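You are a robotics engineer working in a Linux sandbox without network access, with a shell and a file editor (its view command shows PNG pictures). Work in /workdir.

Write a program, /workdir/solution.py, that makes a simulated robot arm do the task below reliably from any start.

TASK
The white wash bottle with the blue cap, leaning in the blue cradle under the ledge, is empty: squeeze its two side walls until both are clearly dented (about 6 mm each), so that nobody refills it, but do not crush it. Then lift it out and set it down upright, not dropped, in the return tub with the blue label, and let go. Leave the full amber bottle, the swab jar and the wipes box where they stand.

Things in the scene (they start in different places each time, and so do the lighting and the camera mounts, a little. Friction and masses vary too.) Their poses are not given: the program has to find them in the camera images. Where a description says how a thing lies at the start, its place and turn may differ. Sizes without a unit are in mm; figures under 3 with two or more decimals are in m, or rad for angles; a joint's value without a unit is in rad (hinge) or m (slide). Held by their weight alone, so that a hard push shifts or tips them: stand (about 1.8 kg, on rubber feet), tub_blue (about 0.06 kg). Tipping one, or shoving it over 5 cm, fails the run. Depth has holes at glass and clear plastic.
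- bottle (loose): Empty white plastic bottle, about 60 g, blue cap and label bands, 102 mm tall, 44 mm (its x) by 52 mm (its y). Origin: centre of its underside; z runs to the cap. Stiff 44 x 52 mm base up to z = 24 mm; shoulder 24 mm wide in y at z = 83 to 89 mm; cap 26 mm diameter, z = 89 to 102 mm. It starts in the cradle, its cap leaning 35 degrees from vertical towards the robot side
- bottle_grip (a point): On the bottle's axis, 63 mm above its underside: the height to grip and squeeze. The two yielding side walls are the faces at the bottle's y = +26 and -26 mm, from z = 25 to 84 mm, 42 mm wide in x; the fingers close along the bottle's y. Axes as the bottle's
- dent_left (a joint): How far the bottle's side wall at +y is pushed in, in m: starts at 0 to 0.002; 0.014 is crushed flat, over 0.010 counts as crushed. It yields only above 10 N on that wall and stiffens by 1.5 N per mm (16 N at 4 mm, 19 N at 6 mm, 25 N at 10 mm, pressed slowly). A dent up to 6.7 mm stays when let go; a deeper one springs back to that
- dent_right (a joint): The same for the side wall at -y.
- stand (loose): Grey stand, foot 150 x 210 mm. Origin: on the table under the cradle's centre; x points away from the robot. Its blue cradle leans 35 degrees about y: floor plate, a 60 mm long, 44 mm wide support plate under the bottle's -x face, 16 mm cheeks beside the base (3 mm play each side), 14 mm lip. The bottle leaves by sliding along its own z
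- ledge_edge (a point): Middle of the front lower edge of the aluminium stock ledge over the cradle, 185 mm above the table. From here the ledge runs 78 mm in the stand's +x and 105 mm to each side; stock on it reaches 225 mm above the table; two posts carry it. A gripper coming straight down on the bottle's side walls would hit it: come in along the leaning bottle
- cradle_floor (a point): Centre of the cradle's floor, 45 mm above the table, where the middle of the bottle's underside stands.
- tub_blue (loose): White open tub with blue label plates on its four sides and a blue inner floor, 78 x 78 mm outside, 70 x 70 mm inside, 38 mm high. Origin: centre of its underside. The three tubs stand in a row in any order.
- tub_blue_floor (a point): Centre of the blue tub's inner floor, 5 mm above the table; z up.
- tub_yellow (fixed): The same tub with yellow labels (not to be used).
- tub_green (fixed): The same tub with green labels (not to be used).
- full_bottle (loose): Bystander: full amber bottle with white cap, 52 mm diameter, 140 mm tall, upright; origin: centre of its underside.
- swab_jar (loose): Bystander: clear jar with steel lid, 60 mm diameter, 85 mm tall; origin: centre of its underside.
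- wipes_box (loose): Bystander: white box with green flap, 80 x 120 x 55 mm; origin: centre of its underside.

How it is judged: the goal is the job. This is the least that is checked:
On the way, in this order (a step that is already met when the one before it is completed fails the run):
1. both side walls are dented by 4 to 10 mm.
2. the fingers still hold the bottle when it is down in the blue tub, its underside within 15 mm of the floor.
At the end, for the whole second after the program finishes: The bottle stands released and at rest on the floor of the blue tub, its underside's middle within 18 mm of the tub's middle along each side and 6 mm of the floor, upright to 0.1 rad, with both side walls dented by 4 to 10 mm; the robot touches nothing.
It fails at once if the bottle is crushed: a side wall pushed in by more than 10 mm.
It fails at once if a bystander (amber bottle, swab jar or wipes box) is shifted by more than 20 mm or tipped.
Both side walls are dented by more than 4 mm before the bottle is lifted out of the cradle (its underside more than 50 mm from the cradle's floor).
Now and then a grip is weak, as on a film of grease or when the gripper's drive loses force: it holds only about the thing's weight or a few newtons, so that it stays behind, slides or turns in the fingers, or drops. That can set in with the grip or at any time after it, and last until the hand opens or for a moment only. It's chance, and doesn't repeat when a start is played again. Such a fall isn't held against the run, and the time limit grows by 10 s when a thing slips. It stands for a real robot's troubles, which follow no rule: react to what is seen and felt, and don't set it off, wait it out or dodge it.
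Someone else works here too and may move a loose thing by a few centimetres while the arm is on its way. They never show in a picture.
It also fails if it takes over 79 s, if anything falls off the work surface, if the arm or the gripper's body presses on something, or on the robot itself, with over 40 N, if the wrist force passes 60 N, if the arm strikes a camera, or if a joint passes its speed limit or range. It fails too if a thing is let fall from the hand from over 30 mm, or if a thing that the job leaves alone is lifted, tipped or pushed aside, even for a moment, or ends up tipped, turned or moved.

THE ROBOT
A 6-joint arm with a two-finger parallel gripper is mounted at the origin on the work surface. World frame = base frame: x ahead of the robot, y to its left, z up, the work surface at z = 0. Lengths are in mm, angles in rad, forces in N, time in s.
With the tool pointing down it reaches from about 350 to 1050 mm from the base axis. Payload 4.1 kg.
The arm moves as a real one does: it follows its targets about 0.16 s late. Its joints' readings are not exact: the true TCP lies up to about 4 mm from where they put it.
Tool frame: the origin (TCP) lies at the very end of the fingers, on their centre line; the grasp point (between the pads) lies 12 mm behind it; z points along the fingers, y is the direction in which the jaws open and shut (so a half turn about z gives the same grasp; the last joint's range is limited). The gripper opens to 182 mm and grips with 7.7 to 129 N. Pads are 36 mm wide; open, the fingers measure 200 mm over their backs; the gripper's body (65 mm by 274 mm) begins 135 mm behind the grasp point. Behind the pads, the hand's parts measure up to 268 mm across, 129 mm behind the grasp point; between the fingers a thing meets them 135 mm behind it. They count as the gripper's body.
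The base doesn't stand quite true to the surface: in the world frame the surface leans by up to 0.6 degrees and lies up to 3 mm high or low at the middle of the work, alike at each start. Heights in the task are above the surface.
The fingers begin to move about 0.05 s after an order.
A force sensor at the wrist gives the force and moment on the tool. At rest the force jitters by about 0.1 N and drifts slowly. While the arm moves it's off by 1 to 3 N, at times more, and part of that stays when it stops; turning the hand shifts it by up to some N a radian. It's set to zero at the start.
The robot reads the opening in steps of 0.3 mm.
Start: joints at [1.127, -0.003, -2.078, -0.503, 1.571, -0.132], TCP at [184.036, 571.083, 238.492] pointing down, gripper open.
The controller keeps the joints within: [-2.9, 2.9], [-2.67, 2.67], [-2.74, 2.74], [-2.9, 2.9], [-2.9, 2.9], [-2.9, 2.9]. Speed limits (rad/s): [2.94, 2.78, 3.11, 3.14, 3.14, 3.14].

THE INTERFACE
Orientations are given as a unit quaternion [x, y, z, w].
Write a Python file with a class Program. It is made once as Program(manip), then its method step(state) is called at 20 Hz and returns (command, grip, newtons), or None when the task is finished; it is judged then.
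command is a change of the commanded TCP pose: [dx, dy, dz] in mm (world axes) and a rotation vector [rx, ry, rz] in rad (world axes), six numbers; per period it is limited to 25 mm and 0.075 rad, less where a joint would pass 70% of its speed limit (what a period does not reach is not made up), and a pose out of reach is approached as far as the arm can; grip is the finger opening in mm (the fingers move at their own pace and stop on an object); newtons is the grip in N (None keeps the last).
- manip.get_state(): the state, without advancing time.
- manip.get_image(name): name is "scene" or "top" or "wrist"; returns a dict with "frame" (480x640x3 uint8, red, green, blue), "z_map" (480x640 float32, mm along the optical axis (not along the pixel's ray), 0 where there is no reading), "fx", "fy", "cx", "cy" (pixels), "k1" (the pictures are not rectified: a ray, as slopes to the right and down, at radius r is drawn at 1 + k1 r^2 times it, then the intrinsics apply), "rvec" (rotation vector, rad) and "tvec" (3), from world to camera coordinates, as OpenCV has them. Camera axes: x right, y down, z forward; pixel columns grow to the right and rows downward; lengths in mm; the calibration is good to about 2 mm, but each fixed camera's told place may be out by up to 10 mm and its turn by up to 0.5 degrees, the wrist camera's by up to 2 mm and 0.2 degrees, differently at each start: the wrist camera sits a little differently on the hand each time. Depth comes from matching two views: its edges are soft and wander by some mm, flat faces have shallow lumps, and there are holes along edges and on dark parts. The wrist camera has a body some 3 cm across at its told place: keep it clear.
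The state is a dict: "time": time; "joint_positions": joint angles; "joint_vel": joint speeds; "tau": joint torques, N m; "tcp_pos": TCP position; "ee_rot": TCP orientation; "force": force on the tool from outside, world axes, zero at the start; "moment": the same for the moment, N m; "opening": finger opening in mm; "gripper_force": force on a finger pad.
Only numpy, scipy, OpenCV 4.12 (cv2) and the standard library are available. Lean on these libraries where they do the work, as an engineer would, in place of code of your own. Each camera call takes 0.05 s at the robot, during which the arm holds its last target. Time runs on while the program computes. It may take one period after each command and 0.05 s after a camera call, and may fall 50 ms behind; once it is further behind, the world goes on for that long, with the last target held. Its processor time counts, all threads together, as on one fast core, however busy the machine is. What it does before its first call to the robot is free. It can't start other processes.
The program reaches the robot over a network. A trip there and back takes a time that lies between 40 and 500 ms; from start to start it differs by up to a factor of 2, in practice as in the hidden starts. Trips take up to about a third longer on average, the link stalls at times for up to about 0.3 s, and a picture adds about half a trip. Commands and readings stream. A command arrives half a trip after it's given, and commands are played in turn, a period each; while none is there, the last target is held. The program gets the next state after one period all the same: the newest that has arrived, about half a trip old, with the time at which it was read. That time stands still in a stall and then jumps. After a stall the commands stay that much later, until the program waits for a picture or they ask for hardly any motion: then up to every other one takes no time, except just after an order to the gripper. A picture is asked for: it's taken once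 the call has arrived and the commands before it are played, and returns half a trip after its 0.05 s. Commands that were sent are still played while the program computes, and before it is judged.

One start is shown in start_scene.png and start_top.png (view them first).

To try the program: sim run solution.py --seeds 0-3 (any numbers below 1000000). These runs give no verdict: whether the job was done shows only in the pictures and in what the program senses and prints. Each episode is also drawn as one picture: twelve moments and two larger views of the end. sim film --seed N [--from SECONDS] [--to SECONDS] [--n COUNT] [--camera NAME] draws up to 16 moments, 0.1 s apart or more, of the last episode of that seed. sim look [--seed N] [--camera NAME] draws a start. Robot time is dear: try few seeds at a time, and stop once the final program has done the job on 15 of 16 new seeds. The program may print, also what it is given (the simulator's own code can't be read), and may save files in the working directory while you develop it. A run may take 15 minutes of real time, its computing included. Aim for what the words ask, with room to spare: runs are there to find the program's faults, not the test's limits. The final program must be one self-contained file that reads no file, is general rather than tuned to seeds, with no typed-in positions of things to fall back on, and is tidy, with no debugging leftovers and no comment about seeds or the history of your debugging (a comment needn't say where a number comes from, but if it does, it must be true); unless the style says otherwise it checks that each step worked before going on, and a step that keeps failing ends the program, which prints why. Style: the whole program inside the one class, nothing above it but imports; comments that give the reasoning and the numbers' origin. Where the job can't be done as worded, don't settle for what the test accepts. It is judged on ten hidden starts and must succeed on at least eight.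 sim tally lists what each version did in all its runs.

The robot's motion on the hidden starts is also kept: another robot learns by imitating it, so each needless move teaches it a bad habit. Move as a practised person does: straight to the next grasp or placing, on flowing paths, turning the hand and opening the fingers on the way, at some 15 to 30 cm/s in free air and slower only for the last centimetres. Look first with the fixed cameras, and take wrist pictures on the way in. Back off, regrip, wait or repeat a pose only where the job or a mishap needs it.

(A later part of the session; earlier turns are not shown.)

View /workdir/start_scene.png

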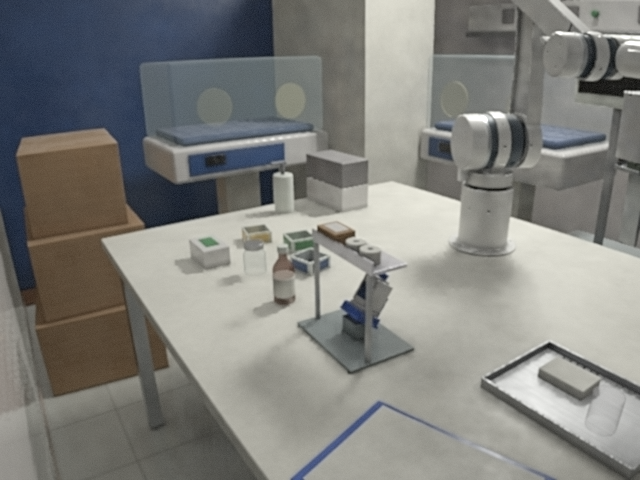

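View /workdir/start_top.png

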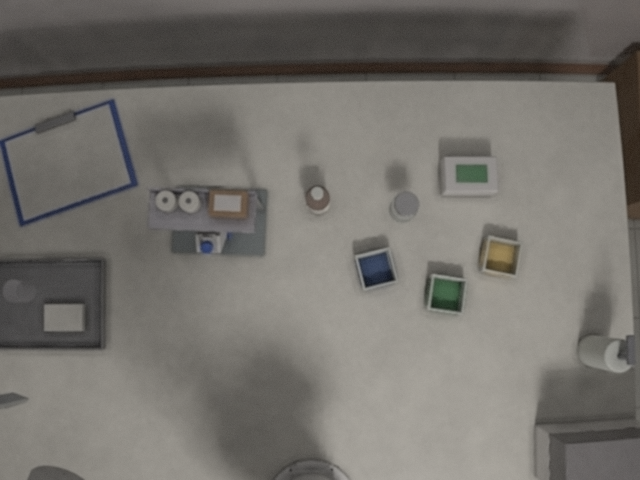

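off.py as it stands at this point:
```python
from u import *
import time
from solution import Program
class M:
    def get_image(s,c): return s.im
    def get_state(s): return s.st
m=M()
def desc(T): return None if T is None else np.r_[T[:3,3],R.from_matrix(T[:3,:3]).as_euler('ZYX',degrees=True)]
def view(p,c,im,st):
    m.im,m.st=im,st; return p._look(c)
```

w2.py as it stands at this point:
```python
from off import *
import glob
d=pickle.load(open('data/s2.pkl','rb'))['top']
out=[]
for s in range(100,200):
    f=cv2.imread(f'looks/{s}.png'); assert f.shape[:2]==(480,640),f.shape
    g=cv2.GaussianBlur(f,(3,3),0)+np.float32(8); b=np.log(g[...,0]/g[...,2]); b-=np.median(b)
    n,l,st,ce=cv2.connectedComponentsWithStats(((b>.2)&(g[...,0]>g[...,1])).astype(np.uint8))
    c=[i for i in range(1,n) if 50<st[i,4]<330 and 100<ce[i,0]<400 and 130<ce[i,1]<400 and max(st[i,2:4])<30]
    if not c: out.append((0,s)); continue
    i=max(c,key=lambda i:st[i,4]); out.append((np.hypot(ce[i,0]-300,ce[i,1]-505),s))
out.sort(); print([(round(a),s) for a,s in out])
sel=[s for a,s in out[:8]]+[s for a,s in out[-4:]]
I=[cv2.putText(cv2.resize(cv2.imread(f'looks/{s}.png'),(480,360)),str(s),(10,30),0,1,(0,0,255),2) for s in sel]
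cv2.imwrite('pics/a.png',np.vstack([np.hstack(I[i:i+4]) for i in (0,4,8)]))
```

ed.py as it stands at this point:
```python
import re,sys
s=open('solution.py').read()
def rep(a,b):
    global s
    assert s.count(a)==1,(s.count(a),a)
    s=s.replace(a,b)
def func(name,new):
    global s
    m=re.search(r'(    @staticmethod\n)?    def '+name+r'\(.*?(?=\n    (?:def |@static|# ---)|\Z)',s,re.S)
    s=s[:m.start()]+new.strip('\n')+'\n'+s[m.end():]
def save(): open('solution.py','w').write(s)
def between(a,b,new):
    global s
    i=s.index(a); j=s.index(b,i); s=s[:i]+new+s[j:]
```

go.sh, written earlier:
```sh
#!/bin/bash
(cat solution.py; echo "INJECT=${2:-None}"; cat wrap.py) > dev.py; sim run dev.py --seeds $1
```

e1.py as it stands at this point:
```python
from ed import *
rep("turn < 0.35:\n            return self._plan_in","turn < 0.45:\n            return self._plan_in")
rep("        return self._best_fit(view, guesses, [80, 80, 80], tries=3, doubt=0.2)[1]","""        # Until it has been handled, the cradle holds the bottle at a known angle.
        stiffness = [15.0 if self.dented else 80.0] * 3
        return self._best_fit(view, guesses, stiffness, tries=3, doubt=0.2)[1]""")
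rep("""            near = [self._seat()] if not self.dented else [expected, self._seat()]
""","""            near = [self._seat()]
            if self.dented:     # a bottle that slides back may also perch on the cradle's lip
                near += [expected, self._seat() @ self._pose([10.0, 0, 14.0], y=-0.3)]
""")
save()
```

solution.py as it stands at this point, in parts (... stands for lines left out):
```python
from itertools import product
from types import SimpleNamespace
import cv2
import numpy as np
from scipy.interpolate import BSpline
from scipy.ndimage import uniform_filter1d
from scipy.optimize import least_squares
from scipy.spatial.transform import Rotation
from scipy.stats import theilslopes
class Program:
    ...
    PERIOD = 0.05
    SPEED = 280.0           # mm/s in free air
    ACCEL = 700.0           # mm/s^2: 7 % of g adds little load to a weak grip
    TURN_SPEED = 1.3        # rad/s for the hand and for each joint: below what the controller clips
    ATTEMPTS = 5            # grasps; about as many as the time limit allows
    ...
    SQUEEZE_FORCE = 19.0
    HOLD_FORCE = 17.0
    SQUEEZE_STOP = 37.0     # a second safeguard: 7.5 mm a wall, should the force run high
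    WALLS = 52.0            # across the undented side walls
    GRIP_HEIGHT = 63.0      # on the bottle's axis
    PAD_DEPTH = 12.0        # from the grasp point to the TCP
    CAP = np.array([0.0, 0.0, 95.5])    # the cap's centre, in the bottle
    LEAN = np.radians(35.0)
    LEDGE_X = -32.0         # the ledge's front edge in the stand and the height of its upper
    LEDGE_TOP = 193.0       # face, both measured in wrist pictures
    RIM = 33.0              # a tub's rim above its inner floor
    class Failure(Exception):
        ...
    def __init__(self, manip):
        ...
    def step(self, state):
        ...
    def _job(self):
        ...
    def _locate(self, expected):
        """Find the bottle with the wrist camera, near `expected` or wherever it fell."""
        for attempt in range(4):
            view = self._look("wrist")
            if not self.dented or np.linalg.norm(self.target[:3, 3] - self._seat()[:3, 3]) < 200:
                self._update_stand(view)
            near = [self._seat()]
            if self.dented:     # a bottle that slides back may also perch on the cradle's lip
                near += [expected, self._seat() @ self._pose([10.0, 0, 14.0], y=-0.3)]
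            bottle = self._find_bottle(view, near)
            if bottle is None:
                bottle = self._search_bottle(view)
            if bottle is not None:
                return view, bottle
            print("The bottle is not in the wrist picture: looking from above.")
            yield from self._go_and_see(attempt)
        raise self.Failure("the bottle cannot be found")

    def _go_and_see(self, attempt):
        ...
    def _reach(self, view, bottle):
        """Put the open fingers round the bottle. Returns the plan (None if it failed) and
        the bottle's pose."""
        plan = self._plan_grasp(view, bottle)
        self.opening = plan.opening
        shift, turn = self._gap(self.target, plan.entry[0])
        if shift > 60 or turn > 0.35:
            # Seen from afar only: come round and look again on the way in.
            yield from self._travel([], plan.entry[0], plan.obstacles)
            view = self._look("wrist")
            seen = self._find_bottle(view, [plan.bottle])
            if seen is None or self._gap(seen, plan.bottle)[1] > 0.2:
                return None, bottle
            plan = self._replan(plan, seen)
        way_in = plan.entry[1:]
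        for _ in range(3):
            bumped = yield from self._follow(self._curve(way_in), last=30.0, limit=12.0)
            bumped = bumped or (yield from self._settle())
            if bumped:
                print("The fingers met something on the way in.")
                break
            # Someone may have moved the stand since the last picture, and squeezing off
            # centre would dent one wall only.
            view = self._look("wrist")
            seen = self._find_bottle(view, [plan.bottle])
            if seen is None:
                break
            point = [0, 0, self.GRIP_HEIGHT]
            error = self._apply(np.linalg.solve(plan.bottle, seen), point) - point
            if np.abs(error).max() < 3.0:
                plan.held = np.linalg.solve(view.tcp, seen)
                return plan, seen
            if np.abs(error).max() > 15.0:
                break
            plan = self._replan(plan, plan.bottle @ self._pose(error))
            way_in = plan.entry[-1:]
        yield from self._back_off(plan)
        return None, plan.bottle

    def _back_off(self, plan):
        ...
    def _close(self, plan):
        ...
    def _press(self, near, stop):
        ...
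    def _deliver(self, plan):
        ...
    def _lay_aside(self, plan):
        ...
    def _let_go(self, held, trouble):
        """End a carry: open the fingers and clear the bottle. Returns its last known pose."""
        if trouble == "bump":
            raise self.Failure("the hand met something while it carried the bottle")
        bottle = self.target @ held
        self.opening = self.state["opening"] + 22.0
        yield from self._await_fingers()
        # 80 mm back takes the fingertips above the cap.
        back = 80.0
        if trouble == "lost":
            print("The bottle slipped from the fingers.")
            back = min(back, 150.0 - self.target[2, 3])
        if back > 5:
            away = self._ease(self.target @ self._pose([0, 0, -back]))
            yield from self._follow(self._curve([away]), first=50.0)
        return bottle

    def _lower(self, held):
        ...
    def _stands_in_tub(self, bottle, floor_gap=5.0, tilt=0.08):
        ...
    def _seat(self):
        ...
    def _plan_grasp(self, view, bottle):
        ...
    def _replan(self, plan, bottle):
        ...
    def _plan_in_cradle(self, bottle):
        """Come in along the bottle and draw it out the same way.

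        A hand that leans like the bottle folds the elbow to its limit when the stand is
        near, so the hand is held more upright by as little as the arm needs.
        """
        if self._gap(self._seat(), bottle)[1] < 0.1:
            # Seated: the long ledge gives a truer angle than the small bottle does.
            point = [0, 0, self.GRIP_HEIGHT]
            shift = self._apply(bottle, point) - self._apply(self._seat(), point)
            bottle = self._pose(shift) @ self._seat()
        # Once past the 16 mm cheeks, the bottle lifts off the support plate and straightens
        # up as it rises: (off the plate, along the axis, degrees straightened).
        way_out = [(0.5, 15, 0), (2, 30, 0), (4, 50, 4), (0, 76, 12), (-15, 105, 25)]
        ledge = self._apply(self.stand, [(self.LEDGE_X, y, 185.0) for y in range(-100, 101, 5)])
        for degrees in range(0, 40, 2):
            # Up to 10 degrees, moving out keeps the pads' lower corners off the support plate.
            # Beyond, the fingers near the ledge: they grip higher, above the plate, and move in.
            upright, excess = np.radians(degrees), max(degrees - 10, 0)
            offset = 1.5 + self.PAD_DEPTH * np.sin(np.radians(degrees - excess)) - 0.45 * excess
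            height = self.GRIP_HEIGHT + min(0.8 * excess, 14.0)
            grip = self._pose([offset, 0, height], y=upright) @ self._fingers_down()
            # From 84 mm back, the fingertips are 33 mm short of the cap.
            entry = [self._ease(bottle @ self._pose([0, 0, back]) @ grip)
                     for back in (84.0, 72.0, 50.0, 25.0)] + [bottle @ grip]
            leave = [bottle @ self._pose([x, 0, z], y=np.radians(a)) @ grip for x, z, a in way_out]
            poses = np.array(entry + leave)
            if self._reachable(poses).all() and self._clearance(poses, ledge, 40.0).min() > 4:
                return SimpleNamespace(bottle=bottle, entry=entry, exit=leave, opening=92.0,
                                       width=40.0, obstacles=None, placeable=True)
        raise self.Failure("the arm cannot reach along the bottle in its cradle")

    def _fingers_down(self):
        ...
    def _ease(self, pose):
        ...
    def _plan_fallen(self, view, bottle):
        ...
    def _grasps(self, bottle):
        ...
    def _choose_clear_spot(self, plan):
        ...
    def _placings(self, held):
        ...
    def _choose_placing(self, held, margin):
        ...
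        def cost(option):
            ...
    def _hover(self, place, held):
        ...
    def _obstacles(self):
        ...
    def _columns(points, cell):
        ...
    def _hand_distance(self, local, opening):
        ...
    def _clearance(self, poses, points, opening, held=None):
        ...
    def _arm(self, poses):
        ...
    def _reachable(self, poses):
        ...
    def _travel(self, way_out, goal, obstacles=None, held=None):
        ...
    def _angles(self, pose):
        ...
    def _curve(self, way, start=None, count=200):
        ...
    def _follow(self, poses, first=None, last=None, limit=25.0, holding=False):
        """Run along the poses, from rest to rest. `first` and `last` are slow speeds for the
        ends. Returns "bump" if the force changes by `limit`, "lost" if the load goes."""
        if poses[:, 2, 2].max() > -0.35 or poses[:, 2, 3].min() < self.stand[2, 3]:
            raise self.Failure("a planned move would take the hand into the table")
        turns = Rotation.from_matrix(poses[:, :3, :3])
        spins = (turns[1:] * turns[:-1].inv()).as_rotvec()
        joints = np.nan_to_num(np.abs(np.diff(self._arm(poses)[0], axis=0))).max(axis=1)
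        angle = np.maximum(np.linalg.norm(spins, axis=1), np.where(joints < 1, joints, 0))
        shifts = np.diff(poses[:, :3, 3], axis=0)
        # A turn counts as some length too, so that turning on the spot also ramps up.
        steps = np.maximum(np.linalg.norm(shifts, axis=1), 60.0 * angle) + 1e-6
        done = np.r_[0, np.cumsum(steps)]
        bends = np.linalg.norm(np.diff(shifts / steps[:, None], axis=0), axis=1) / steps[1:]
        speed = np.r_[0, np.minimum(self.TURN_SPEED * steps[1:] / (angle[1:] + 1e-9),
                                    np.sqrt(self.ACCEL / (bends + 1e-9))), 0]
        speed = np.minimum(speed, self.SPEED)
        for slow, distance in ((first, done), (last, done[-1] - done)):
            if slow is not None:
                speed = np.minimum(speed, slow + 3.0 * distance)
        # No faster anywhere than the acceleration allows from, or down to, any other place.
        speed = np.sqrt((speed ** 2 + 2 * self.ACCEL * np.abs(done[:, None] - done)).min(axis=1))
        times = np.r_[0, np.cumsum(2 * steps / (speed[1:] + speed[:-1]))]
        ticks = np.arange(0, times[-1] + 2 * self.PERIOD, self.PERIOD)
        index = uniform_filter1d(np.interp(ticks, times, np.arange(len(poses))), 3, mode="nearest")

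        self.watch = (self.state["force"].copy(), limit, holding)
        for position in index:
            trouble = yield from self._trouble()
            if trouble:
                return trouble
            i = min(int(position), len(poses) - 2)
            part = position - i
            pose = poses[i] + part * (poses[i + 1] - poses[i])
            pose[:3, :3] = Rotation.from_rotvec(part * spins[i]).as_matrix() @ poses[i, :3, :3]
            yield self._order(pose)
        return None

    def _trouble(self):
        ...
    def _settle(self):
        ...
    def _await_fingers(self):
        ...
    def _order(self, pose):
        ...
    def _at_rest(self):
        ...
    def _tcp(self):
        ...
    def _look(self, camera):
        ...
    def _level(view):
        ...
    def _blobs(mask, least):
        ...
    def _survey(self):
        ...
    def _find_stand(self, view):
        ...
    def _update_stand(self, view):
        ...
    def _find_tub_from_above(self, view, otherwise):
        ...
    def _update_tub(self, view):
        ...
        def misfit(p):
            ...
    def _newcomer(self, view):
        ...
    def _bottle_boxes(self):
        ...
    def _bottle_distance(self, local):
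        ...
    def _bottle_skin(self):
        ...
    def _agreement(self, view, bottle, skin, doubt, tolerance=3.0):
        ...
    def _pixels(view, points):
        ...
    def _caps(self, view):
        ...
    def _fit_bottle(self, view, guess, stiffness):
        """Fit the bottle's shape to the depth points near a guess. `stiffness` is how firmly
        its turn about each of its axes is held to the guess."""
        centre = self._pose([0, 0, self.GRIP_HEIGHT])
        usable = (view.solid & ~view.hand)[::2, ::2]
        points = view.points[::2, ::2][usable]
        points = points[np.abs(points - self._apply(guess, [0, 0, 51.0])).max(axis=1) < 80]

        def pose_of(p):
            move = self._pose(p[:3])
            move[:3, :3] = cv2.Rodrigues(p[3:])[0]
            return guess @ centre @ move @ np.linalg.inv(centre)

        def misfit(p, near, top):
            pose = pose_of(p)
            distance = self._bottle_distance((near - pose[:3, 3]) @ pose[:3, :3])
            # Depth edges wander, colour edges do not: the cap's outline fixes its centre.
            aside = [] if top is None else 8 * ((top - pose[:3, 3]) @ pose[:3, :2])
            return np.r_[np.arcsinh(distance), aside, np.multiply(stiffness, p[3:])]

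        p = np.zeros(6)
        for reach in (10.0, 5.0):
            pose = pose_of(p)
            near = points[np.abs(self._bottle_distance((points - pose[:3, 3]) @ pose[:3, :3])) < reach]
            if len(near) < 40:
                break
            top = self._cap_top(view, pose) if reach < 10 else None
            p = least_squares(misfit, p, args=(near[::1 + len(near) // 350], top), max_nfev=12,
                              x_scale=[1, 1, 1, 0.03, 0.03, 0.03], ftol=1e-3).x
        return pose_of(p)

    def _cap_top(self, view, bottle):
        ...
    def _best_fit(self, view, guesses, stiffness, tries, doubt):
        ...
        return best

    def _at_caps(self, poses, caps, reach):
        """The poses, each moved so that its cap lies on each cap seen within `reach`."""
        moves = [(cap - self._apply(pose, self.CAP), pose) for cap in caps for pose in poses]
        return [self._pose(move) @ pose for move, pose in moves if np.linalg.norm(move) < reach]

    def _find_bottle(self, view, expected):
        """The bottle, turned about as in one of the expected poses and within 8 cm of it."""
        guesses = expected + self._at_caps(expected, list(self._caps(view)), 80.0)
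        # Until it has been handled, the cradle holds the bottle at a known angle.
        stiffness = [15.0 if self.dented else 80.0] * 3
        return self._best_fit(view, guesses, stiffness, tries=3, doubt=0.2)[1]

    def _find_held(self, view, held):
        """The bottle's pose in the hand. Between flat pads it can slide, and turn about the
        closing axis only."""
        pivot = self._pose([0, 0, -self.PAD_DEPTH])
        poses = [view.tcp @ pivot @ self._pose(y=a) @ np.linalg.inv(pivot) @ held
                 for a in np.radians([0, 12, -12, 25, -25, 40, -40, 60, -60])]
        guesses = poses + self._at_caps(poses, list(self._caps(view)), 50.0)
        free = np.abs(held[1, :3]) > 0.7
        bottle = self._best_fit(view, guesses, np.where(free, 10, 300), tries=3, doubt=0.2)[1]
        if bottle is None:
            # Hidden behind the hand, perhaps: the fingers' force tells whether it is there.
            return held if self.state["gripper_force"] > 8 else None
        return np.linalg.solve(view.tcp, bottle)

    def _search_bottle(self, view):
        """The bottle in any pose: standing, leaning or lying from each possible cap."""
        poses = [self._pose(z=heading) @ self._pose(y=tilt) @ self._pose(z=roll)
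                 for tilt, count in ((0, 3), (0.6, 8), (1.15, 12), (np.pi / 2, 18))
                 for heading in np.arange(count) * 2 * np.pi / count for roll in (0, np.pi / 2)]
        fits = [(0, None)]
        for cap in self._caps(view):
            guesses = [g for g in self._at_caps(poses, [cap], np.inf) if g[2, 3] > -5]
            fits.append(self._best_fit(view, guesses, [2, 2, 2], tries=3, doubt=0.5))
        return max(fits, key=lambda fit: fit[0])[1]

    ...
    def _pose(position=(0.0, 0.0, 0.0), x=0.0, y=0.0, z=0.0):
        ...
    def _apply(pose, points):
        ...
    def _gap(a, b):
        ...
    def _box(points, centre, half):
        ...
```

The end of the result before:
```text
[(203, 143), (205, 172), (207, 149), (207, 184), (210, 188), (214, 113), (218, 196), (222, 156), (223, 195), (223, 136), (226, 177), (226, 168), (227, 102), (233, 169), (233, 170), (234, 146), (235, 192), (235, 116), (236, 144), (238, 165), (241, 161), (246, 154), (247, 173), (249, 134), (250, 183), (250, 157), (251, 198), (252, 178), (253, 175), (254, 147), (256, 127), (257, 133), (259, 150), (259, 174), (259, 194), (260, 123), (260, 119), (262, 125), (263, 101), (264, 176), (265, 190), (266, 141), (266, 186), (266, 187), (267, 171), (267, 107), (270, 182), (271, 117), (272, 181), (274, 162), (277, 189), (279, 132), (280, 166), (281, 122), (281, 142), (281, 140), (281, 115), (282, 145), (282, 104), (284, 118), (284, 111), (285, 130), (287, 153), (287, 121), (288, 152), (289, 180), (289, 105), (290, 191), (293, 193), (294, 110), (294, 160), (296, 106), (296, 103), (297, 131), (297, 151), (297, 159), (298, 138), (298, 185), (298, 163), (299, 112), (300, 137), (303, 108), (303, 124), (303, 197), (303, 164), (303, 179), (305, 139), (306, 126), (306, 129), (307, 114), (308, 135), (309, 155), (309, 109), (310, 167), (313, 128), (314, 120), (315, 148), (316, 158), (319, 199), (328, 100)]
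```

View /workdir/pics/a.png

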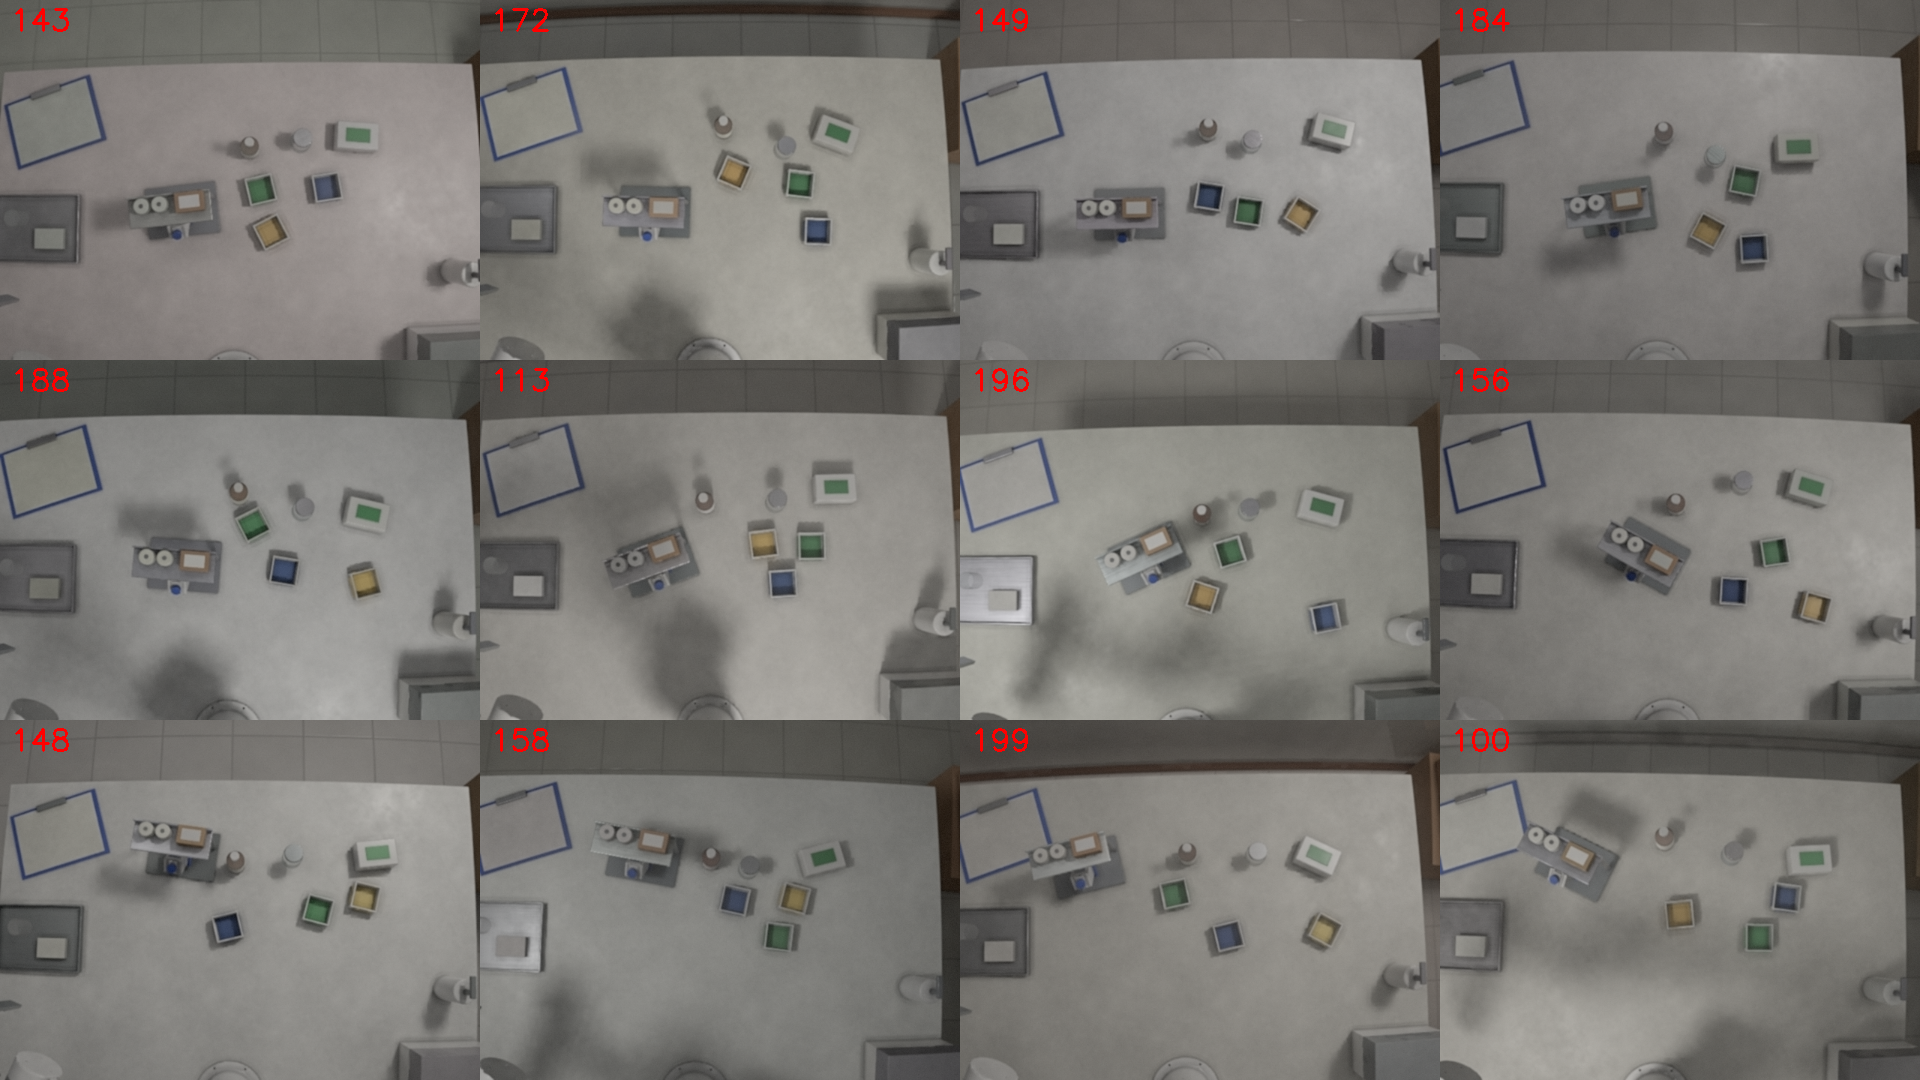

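```bash
cd /workdir; (for s in 143 172 149 113 184; do ./go.sh $s; done) | grep -v "^. run\|drawn"
```

```text
seed 143: ran (22.05 s, 0.59 s of it while the program computed)
  peaks (forces smoothed over 0.04 s; joint_speed as a share of its limit): {'wrist_N': 19.06, 'joint_speed': 0.41}
  printed:
    LOG r242415
    0.3 top [497.5 152.4  -1.9   7.5] [ 566.7 -262.5    5.    89.8]
    3.1 stand [494.2 151.5   3.    6. ]
    3.1 fit 2 [491.8 150.3  48.4   5.9 -35.1   0.2] ('0.80', False) inhand [  67.     0.9  126.3    1.5   25.9 -179.9]
    5.1 fit 2 [491.3 150.4  47.6   6.  -35.2   0.1] ('0.67', False) inhand [  35.4    0.1   56.2   -0.    26.1 -179.9]
    7.4 press True 38.7 19.0 [-2.9  0.9 -6.1] [0. 0. 0.]
    10.9 fit 27 [ 546.8 -253.6   85.7   -0.2   -0.3   -0. ] ('0.90', False) inhand [  33.4   -6.7   52.8   -0.    26.4 -179.9]
    10.9 tub True [ 570.4 -269.8    4.9   98.1]
    12.2 trouble bump [ 1.5  3.  10.4]
    13.3 fit 21 [ 578.4 -280.4   40.9    8.     0.3   -0.8] ('0.73', False) inhand [ 34.8   1.1  54.5  -0.   25.5 179.6]
    13.3 lower blocked [-11.6  -6.4  36.  -90.1   0.3  -0.8]
    The bottle did not reach the tub's floor: lifting it again.
    14.9 fit 23 [ 557.9 -275.2   85.7    8.1   -0.8   -0.5] ('0.74', False) inhand [ 38.9   5.1  47.9  -0.2  26.2 179. ]
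    14.9 tub True [ 570.6 -280.4    4.9   97.9]
    16.4 trouble bump [ 1.6 -1.8  7.8]
    18.9 fit 22 [ 566.7 -278.5    4.5    7.9    0.1   -0.3] ('0.95', False) inhand [ 34.5   0.8  52.2  -0.2  25.8 178.9]
    18.9 lower None [  2.4   3.6  -0.4 -90.    0.1  -0.3]
    20.6 fit 5 [ 566.9 -279.3    4.     7.7    0.1   -0.1] ('0.94', False) inhand [ 37.5   1.7 131.1  -0.2  25.8 179.1]
    Done: the dented bottle stands in the blue tub.
    20.6 end
seed 172: ran (15.63 s, 0.34 s of it while the program computed)
  peaks (forces smoothed over 0.04 s; joint_speed as a share of its limit): {'wrist_N': 12.77, 'joint_speed': 0.41}; upsets: ['tub_blue was moved 19 mm at 9.7 s']
  printed:
    LOG r264996
    0.3 top [466.2 166.3  -1.   -1.3] [ 412.4 -316.4    5.    89.6]
    2.9 stand [463.8 162.5   2.9  -2.1]
    2.9 fit 2 [462.3 161.2  48.6  -2.2 -35.8  -0. ] ('0.81', False) inhand [  75.4    5.3  125.3    1.    28.6 -180. ]
    4.9 fit 2 [461.  161.4  47.6  -2.1 -35.3   0. ] ('0.57', False) inhand [  38.9    0.3   55.4    0.    28.2 -180. ]
    7.1 press True 38.7 19.0 [-3.5  1.6 -6.7] [0. 0. 0.]
    10.6 fit 22 [ 395.6 -306.1   85.1   -0.6    0.1    0.2] ('0.89', False) inhand [ 39.2  -1.   55.    0.   27.7 179.9]
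    10.6 tub True [ 432.4 -311.1    4.    86.1]
    12.5 trouble bump [ 0.8  3.7 12.7]
    12.5 lower None [  0.1  -1.   -0.2 -90.   -0.2  -0.1]
    14.2 fit 5 [ 434.5 -310.9    3.4   -3.5   -0.7    0. ] ('0.89', False) inhand [ 39.7  -0.9 131.3  -0.4  28.  179.9]
    Done: the dented bottle stands in the blue tub.
    14.2 end
seed 149: ran (14.74 s, 0.37 s of it while the program computed)
  peaks (forces smoothed over 0.04 s; joint_speed as a share of its limit): {'wrist_N': 12.29, 'joint_speed': 0.41}; upsets: ['tub_blue was moved 23 mm at 9.4 s']
  printed:
    LOG r279419
    0.2 top [461.9 180.3   1.    1.6] [516.9 -57.8   5.   80.8]
    2.7 stand [467.1 183.6   5.7   0.2]
    2.7 fit 2 [463.8 183.3  49.9  -0.1 -33.5   0.1] ('0.83', True) inhand [  81.1   -3.   126.9    1.8   26.3 -179.9]
    4.9 fit 2 [464.8 185.2  50.5   0.5 -35.5   0.4] ('0.64', False) inhand [  36.    -1.5   55.3   -0.3   26.5 -179.5]
    7.0 press True 38.4 19.0 [-2.7 -1.1 -6.1] [0. 0. 0.]
    10.1 fit 22 [495.7 -48.3  84.8  -9.   -2.5  -0.1] ('0.88', False) inhand [  39.6   -2.    53.9   -0.3   29.  -179.6]
    10.1 tub True [507.2 -49.4   7.2  78.4]
    11.7 trouble bump [-1.1 -1.2 12. ]
    11.7 lower None [ -0.4  -0.9  -0.4 -90.1  -0.2  -0. ]
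    13.3 fit 5 [508.8 -50.4   6.6 -12.   -0.9  -0.4] ('0.95', False) inhand [  39.1   -3.1  129.9   -0.1   29.5 -179.9]
    Done: the dented bottle stands in the blue tub.
    13.3 end
seed 113: ran (15.57 s, 0.41 s of it while the program computed)
  peaks (forces smoothed over 0.04 s; joint_speed as a share of its limit): {'wrist_N': 7.86, 'joint_speed': 0.41}
  printed:
    LOG r294540
    0.2 top [494.5 157.9  -0.9  18. ] [ 441.  -207.6    5.    89.8]
    3.2 stand [486.  153.2   4.6  19.7]
    3.2 fit 2 [485.  151.9  50.6  19.9 -36.   -0.7] ('0.76', False) inhand [ 62.8   1.5 124.1  -1.7  26.9 179.9]
    5.2 fit 2 [482.5 153.   48.7  19.9 -35.1   0.4] ('0.58', False) inhand [  38.1   -0.7   56.1   -0.1   27.9 -179.6]
    7.5 press True 38.4 19.0 [-3.1 -0.7 -6.4] [0. 0. 0.]
    10.5 fit 22 [ 425.4 -197.4   86.2    0.4   -0.4   -0.1] ('0.86', False) inhand [  39.8   -1.5   54.9   -0.1   28.2 -179.6]
    10.5 tub True [ 436.8 -212.1    4.9   93.3]
    12.2 trouble bump [0.6 0.7 7. ]
    12.2 lower None [ -0.2  -0.8  -0.4 -89.9  -0.1  -0.1]
    14.1 fit 5 [ 439.2 -214.7    4.6    3.    -1.    -0.4] ('0.76', False) inhand [  40.3    0.2  131.1    0.4   28.8 -179.6]
    Done: the dented bottle stands in the blue tub.
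    14.1 end
seed 184: ran (19.13 s, 0.49 s of it while the program computed)
  peaks (forces smoothed over 0.04 s; joint_speed as a share of its limit): {'wrist_N': 6.64, 'joint_speed': 0.41}
  printed:
    LOG r307800
    0.2 top [482.7 129.2  -0.9   9.4] [ 374.7 -261.9    5.     0.6]
    3.1 stand [476.8 117.8   5.4   7.9]
    3.1 fit 2 [474.6 117.6  50.9   7.7 -35.4   0.7] ('0.76', False) inhand [  69.8    9.6  122.     1.6   28.2 -179.3]
    5.0 fit 2 None None inhand None
    6.4 stand [476.8 117.8   5.3   8. ]
    6.4 fit 2 [474.8 117.   51.    7.8 -35.6   0.6] ('0.70', False) inhand [  80.3    4.5  125.1    0.5   29.9 -179.3]
    8.7 fit 2 [473.4 117.5  49.3   8.1 -34.8   0.1] ('0.50', False) inhand [  41.8   -0.9   54.    -0.1   29.7 -179.9]
    10.9 press True 38.4 19.0 [-2.9  0.8 -3. ] [0. 0. 0.]
    14.0 fit 23 [ 369.6 -250.4   81.9    0.9   -9.1    0.2] ('0.77', False) inhand [  53.2   -2.2   47.1   -0.1   38.9 -180. ]
    14.0 tub True [ 376.3 -273.2    7.4    3.6]
    16.3 fit 23 [ 378.  -274.6    6.2    3.6   -1.1   -0.1] ('0.93', False) inhand [ 54.1  -0.3  46.5  -0.1  39.9 179.9]
    16.3 lower None [ 1.5 -1.5 -1.2  0.  -1.1 -0.1]
    17.7 fit 5 [ 378.6 -274.1    4.9    3.5   -0.9   -0.2] ('0.88', False) inhand [  54.9   -3.   120.3    0.3   39.9 -179.8]
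    Done: the dented bottle stands in the blue tub.
    17.7 end
```

```bash
cd /workdir; cat > w2.py <<'E'
from off import *
T=[]
for n,I in(('r307800',(1,2,5)),('r242415',(1,2,3))):
    log,ims=pickle.load(open(f'data/{n}.pkl','rb')); T.append(np.hstack([cv2.convertScaleAbs(ims[i][1]['frame'][...,::-1],alpha=1.3) for i in I]))
cv2.imwrite('pics/a.png',np.vstack(T))
log,ims=pickle.load(open(f'data/r307800.pkl','rb')); p=Program(m)
seat=p._pose([474,117.5,50],z=np.radians(8))@p._pose(y=-p.LEAN); held=None
for l in log:
    if 10.7<l['time']<12.9:
        p.state=l; t=p._tcp()
        if held is None: held=np.linalg.solve(t,seat); f0=l['force']
        print('%.2f'%l['time'],desc(np.linalg.solve(seat,l['cmd']@held))[[0,1,2,4]],desc(np.linalg.solve(seat,t@held))[[0,1,2,4]],(l['force']-f0)@seat[:3,:3],l['joint_positions'][2].round(3))
E
python3 w2.py
```

View /workdir/pics/a.png

```text
10.72 [-1.03 -0.29 -0.47  0.11] [0. 0. 0. 0.] [0. 0. 0.] -2.678
10.77 [-1.03 -0.29 -0.47  0.11] [-0.01 -0.    0.    0.  ] [-0.01 -0.05 -0.01] -2.678
10.82 [-1.03 -0.29 -0.47  0.11] [-0.01  0.   -0.    0.  ] [ 0.11  0.07 -0.02] -2.678
10.88 [-1.01 -0.29 -0.14  0.11] [ 0.01  0.   -0.   -0.  ] [-0.03  0.11 -0.14] -2.678
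10.93 [-0.98 -0.29  0.74  0.11] [-0.01 -0.   -0.    0.  ] [-0.    0.   -0.11] -2.678
10.97 [-0.92 -0.29  2.41  0.11] [-0.   -0.01 -0.    0.  ] [-0.12 -0.01  0.13] -2.678
11.03 [-0.83 -0.29  4.65  0.11] [-0.01  0.   -0.    0.  ] [-0.03  0.17 -0.1 ] -2.678
11.07 [-0.71 -0.29  7.37  0.12] [-0.01 -0.01 -0.    0.  ] [-0.01  0.07  0.01] -2.678
11.12 [-0.55 -0.29 10.54  0.13] [-0.01 -0.01 -0.    0.  ] [-0.05 -0.02  0.06] -2.678
11.18 [-0.33 -0.29 14.23  0.15] [ 0.03 -0.    0.   -0.  ] [ 0.15  0.25 -0.8 ] -2.678
11.22 [-0.04 -0.29 18.5   0.22] [ 0.01  0.   -0.   -0.  ] [ 0.18  0.23 -0.64] -2.678
11.28 [ 0.37 -0.3  23.36  0.38] [-0.02  0.01 -0.    0.  ] [ 0.12  0.15 -0.68] -2.678
11.32 [ 0.9  -0.3  28.82  0.75] [ 0.01 -0.    0.   -0.  ] [ 0.36  0.12 -0.64] -2.678
11.38 [ 1.46 -0.3  34.74  1.46] [-0.06  0.04  0.37 -0.03] [ 1.64  0.68 -5.17] -2.679
11.43 [ 1.88 -0.3  40.75  2.5 ] [-0.77  0.13  1.44  0.05] [ 4.57  0.57 -6.1 ] -2.68
11.47 [ 2.02 -0.3  46.53  3.78] [-1.05  0.23  3.39  0.11] [ 4.51  1.03 -5.88] -2.68
11.53 [ 1.83 -0.3  52.15  5.21] [-0.93  0.33  6.13  0.13] [ 3.68 -0.01 -6.2 ] -2.681
11.57 [ 1.29 -0.3  57.76  6.78] [-0.76  0.46  9.47  0.15] [ 2.16  0.12 -5.72] -2.681
11.62 [ 0.4  -0.31 63.35  8.5 ] [-0.67  0.6  13.23  0.19] [ 1.67  0.79 -5.04] -2.681
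11.65 [-0.87 -0.31 68.95 10.37] [-0.79  0.7  15.24  0.24] [ 2.18  0.09 -4.8 ] -2.681
11.73 [-2.54 -0.31 74.55 12.39] [-4.44  1.21 22.51  0.8 ] [ 3.32 -0.08 -4.84] -2.681
11.78 [-4.59 -0.41 80.06 14.53] [-7.75  1.57 26.42  1.4 ] [ 2.08  0.56 -5.69] -2.678
11.82 [-7.   -1.41 85.15 16.61] [-9.92  1.9  31.55  2.21] [ 2.57  0.78 -5.4 ] -2.669
11.86 [-9.76 -4.04 89.69 18.53] [-10.14   2.07  35.19   2.8 ] [ 2.39  1.69 -4.68] -2.658
11.93 [-12.85  -8.63  93.61  20.24] [-9.44  2.33 42.71  4.19] [-0.25  2.39 -4.86] -2.63
11.95 [-16.33 -15.42  97.04  21.77] [-9.03  2.35 45.55  4.78] [ 0.32  2.2  -4.78] -2.618
11.99 [-20.11 -24.3   99.91  23.08] [-8.5   1.88 50.28  5.86] [ 0.5   0.54 -4.98] -2.596
12.07 [-24.15 -35.11 102.26  24.17] [-8.47  1.75 58.76  8.14] [ 0.89  0.8  -4.09] -2.551
12.12 [-28.38 -47.53 104.2   25.09] [-9.43  1.79 65.35 10.19] [-0.09  1.36 -5.73] -2.513
12.16 [-32.63 -60.91 105.86  25.87] [-9.76  1.77 69.43 11.38] [ 0.29  1.12 -5.35] -2.49
12.21 [-36.76 -74.61 107.34  26.52] [-9.98  1.55 75.54 13.18] [ 0.22  1.34 -5.14] -2.455
12.27 [-40.69 -88.31 108.73  27.09] [-10.81   0.77  82.1   15.32] [ 0.99  0.07 -3.62] -2.415
12.32 [ -44.47 -102.01  110.08   27.58] [-12.45  -0.02  87.06  17.15] [ 0.95  0.97 -4.07] -2.384
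12.38 [ -48.1  -115.71  111.47   28.03] [-15.49  -2.5   92.01  19.17] [ 0.16  2.2  -3.14] -2.353
12.43 [ -51.6  -129.4   112.91   28.45] [-18.69  -7.4   95.55  20.75] [ 1.39  2.48 -4.8 ] -2.332
12.47 [ -54.97 -143.12  114.45   28.84] [-22.27 -14.88  98.51  22.15] [ 1.31  1.91 -5.07] -2.315
12.53 [ -58.21 -156.83  116.1    29.22] [-26.09 -24.49 100.98  23.35] [ 2.65  2.09 -4.73] -2.303
12.57 [ -61.33 -170.55  117.9    29.58] [-30.08 -35.73 103.06  24.38] [ 0.25  2.13 -5.24] -2.295
12.61 [ -64.31 -184.27  119.87   29.94] [-32.79 -43.91 104.29  24.98] [-0.09  2.12 -5.19] -2.291
12.68 [ -67.18 -197.99  122.     30.3 ] [-38.86 -63.42 106.68  26.12] [-0.72  1.09 -5.36] -2.286
12.72 [ -69.97 -211.71  124.25   30.66] [-42.12 -74.6  107.89  26.65] [-1.59  1.17 -4.32] -2.284
12.78 [ -72.75 -225.43  126.52   31.02] [-45.84 -88.11 109.26  27.2 ] [ 0.47  1.77 -4.4 ] -2.282
12.82 [ -75.58 -239.15  128.72   31.37] [ -49.43 -101.69  110.61   27.7 ] [-1.97  0.37 -4.1 ] -2.28
12.88 [ -78.52 -252.88  130.77   31.73] [ -53.41 -117.55  112.22   28.22] [-1.73  0.22 -4.  ] -2.277
```

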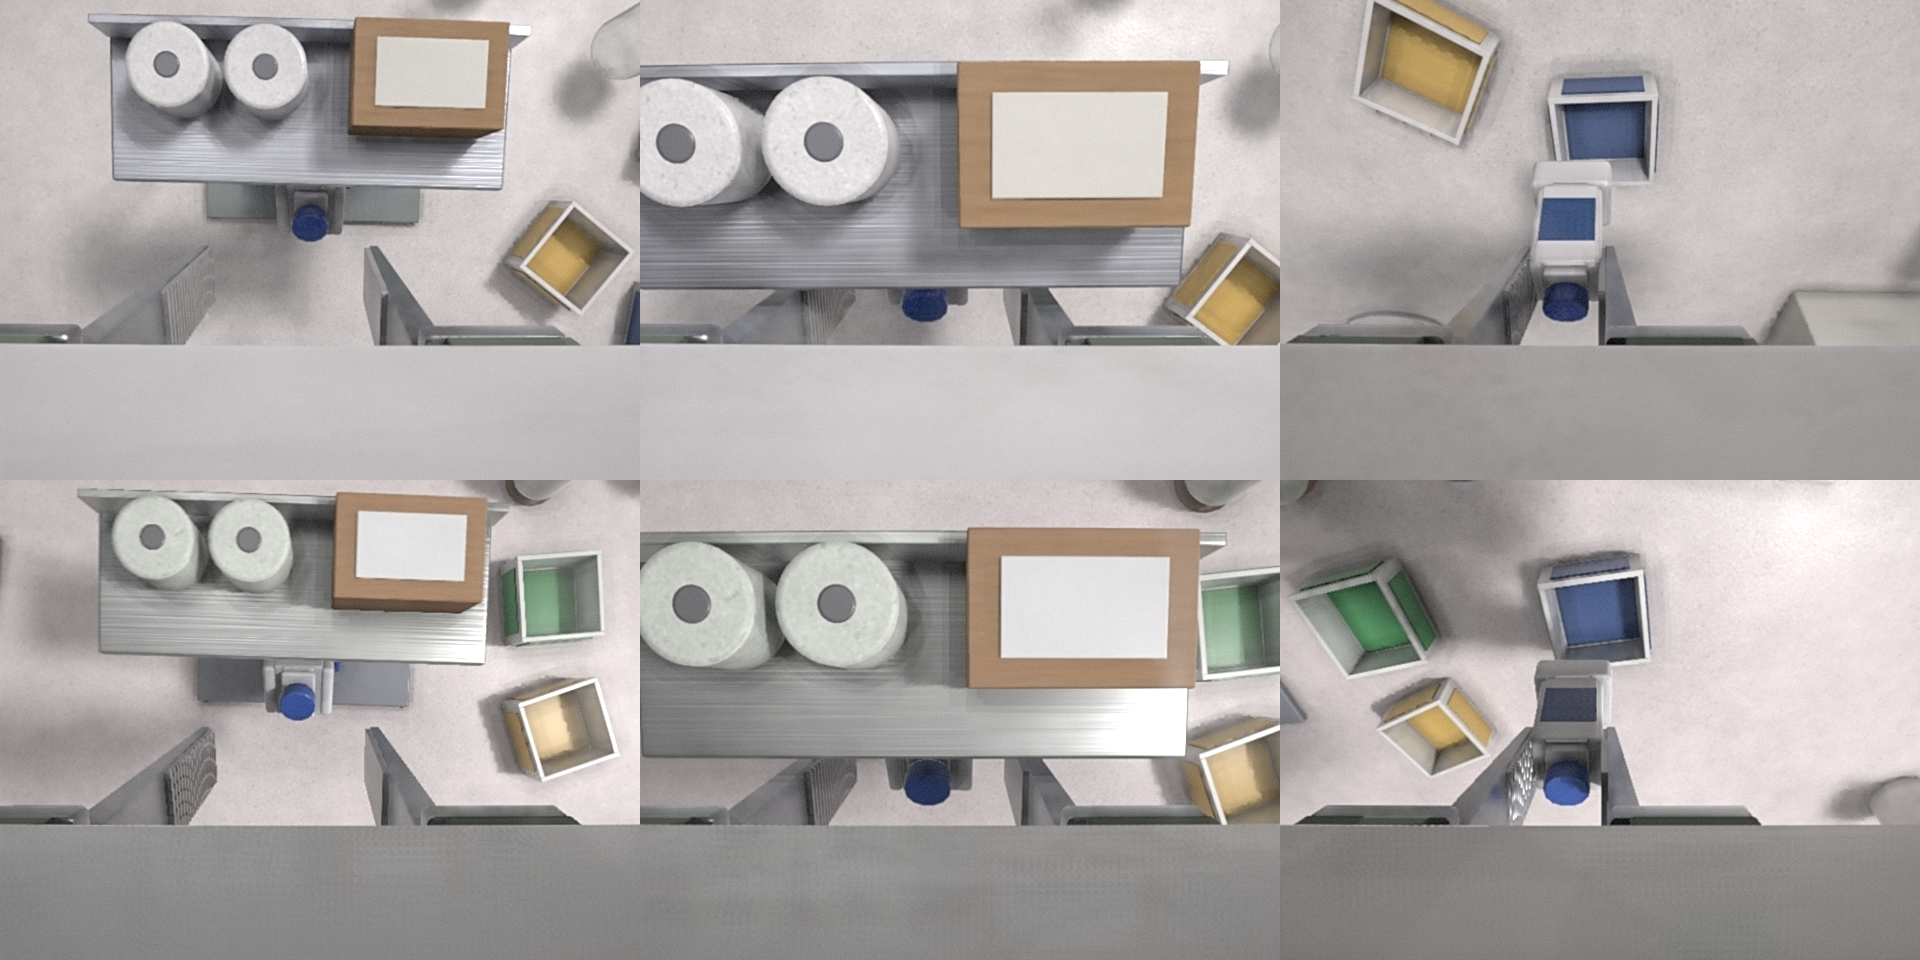

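```bash
cd /workdir; cat > e1.py <<'E'
from ed import *
rep("way_out = [(0.5, 15, 0), (2, 30, 0), (4, 50, 4), (0, 76, 12), (-15, 105, 25)]","way_out = [(0.5, 14, 0), (4, 28, 0), (7, 50, 3), (3, 76, 11), (-15, 105, 25)]")
rep('''        for slow, distance in ((first, done), (last, done[-1] - done)):
            if slow is not None:
                speed = np.minimum(speed, slow + 3.0 * distance)
''','''        # Gently at first: a joint that starts or reverses sticks, and the hand strays by some mm.
        for slow, ramp in ((first, 1.8 * done), (last, 3.0 * (done[-1] - done))):
            if slow is not None:
                speed = np.minimum(speed, slow + ramp)
''')
rep("yield from self._follow(self._curve([away]), first=50.0)","yield from self._follow(self._curve([away]), first=80.0)")
rep('''            seen = self._find_bottle(view, [plan.bottle])
            if seen is None:
                break''','''            seen = self._find_bottle(view, [plan.bottle], doubt=0.05)   # the ledge may hide most
            if seen is None:
                break''')
rep("def _find_bottle(self, view, expected):","def _find_bottle(self, view, expected, doubt=0.15):")
rep('''        stiffness = [15.0 if self.dented else 80.0] * 3
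        return self._best_fit(view, guesses, stiffness, tries=3, doubt=0.2)[1]''','''        stiffness = [0.0] * 3 + [15.0 if self.dented else 80.0] * 3
        return self._best_fit(view, guesses, stiffness, tries=3, doubt=doubt)[1]''')
rep("[2, 2, 2], tries=3","[0, 0, 0, 2, 2, 2], tries=3")
rep("np.multiply(stiffness, p[3:])","np.multiply(stiffness, p)")
rep("its turn about each of its axes is held to the guess.","its shifts along and turns about its three axes are held to the guess.")
between('''        """The bottle's pose in the hand. Between''',"        if bottle is None:\n            # Hidden",'''        """The bottle's pose in the hand. Flat pads keep it midway between them: it can only
        slide along them, and turn about the closing axis."""
        pivot = self._pose([0, 0, -self.PAD_DEPTH])
        poses = [view.tcp @ pivot @ self._pose(y=a) @ np.linalg.inv(pivot) @ held
                 for a in np.radians([0, 12, -12, 25, -25, 40, -40, 60, -60])]
        across = view.tcp[:3, 1]
        guesses = []
        for guess in poses + self._at_caps(poses, list(self._caps(view)), 50.0):
            aside = (self._apply(guess, [0, 0, self.GRIP_HEIGHT]) - view.tcp[:3, 3]) @ across
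            guesses.append(self._pose(-aside * across) @ guess)
        closing = np.abs(held[1, :3]) > 0.7
        stiffness = np.r_[np.where(closing, 4, 0), np.where(closing, 10, 300)]
        bottle = self._best_fit(view, guesses, stiffness, tries=3, doubt=0.2)[1]
''')
save()
E
python3 e1.py; (for s in 143 184; do ./go.sh $s; done;  ./go.sh 18 "(16,6,60)"; ./go.sh 17 "(18,6,60)") | grep -v "^. run\|drawn"
```

```text
seed 143: ran (16.03 s, 0.35 s of it while the program computed)
  peaks (forces smoothed over 0.04 s; joint_speed as a share of its limit): {'wrist_N': 25.4, 'joint_speed': 0.41}
  printed:
    LOG r367839
    0.3 top [497.5 152.4  -1.9   7.5] [ 566.7 -262.5    5.    89.8]
    3.1 stand [494.3 150.5   3.    6. ]
    3.1 fit 2 [492.2 149.9  48.6   6.  -35.5  -0.1] ('0.85', False) inhand [ 65.4   1.2 125.1   1.4  26.3 179.8]
    5.1 fit 2 [491.1 149.8  47.5   6.  -35.1  -0.2] ('0.85', False) inhand [ 35.1   0.6  56.3   0.   26.  179.8]
    7.3 press True 38.7 19.0 [-3.1  0.9 -6.1] [0. 0. 0.]
    11.0 fit 24 [ 544.4 -259.1   84.6   -0.3    1.5   -0. ] ('0.58', False) inhand [ 31.7  -0.9  54.8   0.1  24.4 179.8]
    11.0 tub True [ 570.6 -269.6    4.8   97.6]
    12.7 trouble bump [ 1.3  3.6 14.1]
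    12.7 lower None [ -0.5  -1.5   1.9 -90.   -0.2  -0.1]
    14.6 fit 5 [ 575.5 -272.     4.1    6.9   -0.7   -0.7] ('0.95', False) inhand [ 36.3   3.  136.    0.8  24.9 179.4]
    Done: the dented bottle stands in the blue tub.
    14.6 end
seed 184: ran (15.02 s, 0.4 s of it while the program computed)
  peaks (forces smoothed over 0.04 s; joint_speed as a share of its limit): {'wrist_N': 28.55, 'joint_speed': 0.41}
  printed:
    LOG r382644
    0.2 top [482.7 129.2  -0.9   9.4] [ 374.7 -261.9    5.     0.6]
    3.1 stand [476.8 117.8   5.4   7.9]
    3.1 fit 2 [474.7 117.5  50.9   8.2 -35.4   0.6] ('0.78', False) inhand [  69.9    9.7  122.     1.2   28.3 -179.4]
    5.0 fit 2 [473.1 117.4  49.1   8.  -34.6   0.2] ('0.74', False) inhand [ 41.2  -3.3  50.9  -0.6  29.6 179.9]
    7.2 press True 38.4 19.0 [-3.5  1.4 -6.4] [0. 0. 0.]
    10.4 fit 22 [ 359.1 -258.7   81.2    0.6   -0.2    0.2] ('0.80', False) inhand [  43.    -0.8   49.7   -0.5   29.8 -179.9]
    10.4 tub True [ 376.4 -273.4    7.4    3.1]
    12.0 trouble bump [-0.4  6.1 23.6]
    12.0 lower None [ 1.1 -1.   1.1  0.1 -0.1 -0.2]
    13.6 fit 5 [ 377.3 -275.8    5.6    3.2   -0.6   -0.3] ('0.91', False) inhand [ 44.2   0.4 126.3  -0.7  30.3 179.8]
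    Done: the dented bottle stands in the blue tub.
    13.6 end
seed 18: ran (11.92 s, 0.4 s of it while the program computed)
  peaks (forces smoothed over 0.04 s; joint_speed as a share of its limit): {'wrist_N': 5.13, 'joint_speed': 0.41}
  printed:
    LOG r396168
    0.2 top [493.1 172.   -0.8 -17.4] [545.3 -23.7   5.    7. ]
    2.9 stand [483.5 168.2   6.1 -17.4]
    2.9 fit 2 [481.7 169.1  51.1 -17.1 -34.4   0.2] ('0.90', True) inhand [  36.7    8.3  125.7   -0.2   17.2 -179.8]
    4.8 fit 2 [481.2 168.7  50.5 -17.3 -35.    0.1] ('0.91', False) inhand [  23.6    0.5   56.1   -0.1   19.9 -179.9]
    6.8 press True 38.7 19.0 [ 0.1 -0.9 -5.3] [0. 0. 0.]
    8.3 trouble lost [ 0.1 -0.4 -5.1]
    The bottle slipped from the fingers.
    9.0 stand [483.2 161.7   5.9 -17.3]
    9.0 fit 5 None None inhand None
    9.0 fit 82 None None inhand None
    The bottle is not in the wrist picture: looking from above.
    10.5 stand [484.5 168.    6.3 -17.5]
    10.5 fit 7 [488.  164.2  71.1 -19.7 -53.    2.3] ('0.86', False) inhand [  61.2   -5.9  117.9    1.7   40.1 -178.7]
    Stopped: the arm cannot reach along the bottle in its cradle.
    10.5 end
seed 17: ran (24.76 s, 0.44 s of it while the program computed)
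  peaks (forces smoothed over 0.04 s; joint_speed as a share of its limit): {'wrist_N': 9.79, 'joint_speed': 0.41}
  printed:
    LOG r411476
    0.3 top [520.3 142.7  -0.2 -17.2] [ 454.4 -309.7    5.     1.2]
    3.0 stand [526.  136.9   6.5 -17.9]
    3.0 fit 2 [524.8 136.7  52.  -17.  -35.2  -0.6] ('0.93', True) inhand [ 44.9   5.1 131.1  -0.   15.9 179.6]
    5.1 fit 2 [524.1 137.2  51.5 -18.3 -35.1   0.2] ('0.96', False) inhand [   9.3    0.4   53.     0.2   12.  -180. ]
    7.4 press True 38.9 19.0 [-1.5  0.2 -6.2] [0. 0. 0.]
    9.2 trouble lost [ 4.6  0.8 -6.2]
    The bottle slipped from the fingers.
    10.2 fit 5 [531.1 131.3  67.9 -18.3 -50.2  -2.7] ('0.55', False) inhand [ 123.4 -116.    93.8    7.1   54.1  179.2]
    11.8 fit 3 [529.2 139.   68.4 -17.1 -49.3  -0.1] ('0.92', False) inhand [  90.   -11.7  117.3   -0.8   32.8 -177.1]
    13.7 fit 3 [528.9 137.7  68.4 -17.8 -49.8  -0.1] ('0.95', False) inhand [ 42.9   1.8  52.8   0.5  30.3 179.8]
    15.5 press True 38.7 17.0 [-4.   2.1 -5. ] [0.  1.7 0. ]
    19.4 fit 23 [ 436.9 -295.5   83.3    1.1   -1.3    0.3] ('0.90', False) inhand [ 44.3   0.1  51.8   0.5  31.5 179.7]
    19.4 tub True [ 471.9 -311.3    7.     2.4]
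    21.5 fit 22 [ 472.5 -311.6    6.     2.4   -0.5   -0.1] ('0.95', False) inhand [ 44.5   0.3  52.    0.4  31.8 179.7]
    21.5 lower None [ 0.6 -0.4 -1.   0.1 -0.5 -0.1]
    23.3 fit 5 [ 472.1 -311.1    5.9    2.2   -0.3   -0.5] ('0.89', False) inhand [ 43.1  -0.3 126.8   0.7  31.6 179.5]
    Done: the dented bottle stands in the blue tub.
    23.3 end
```

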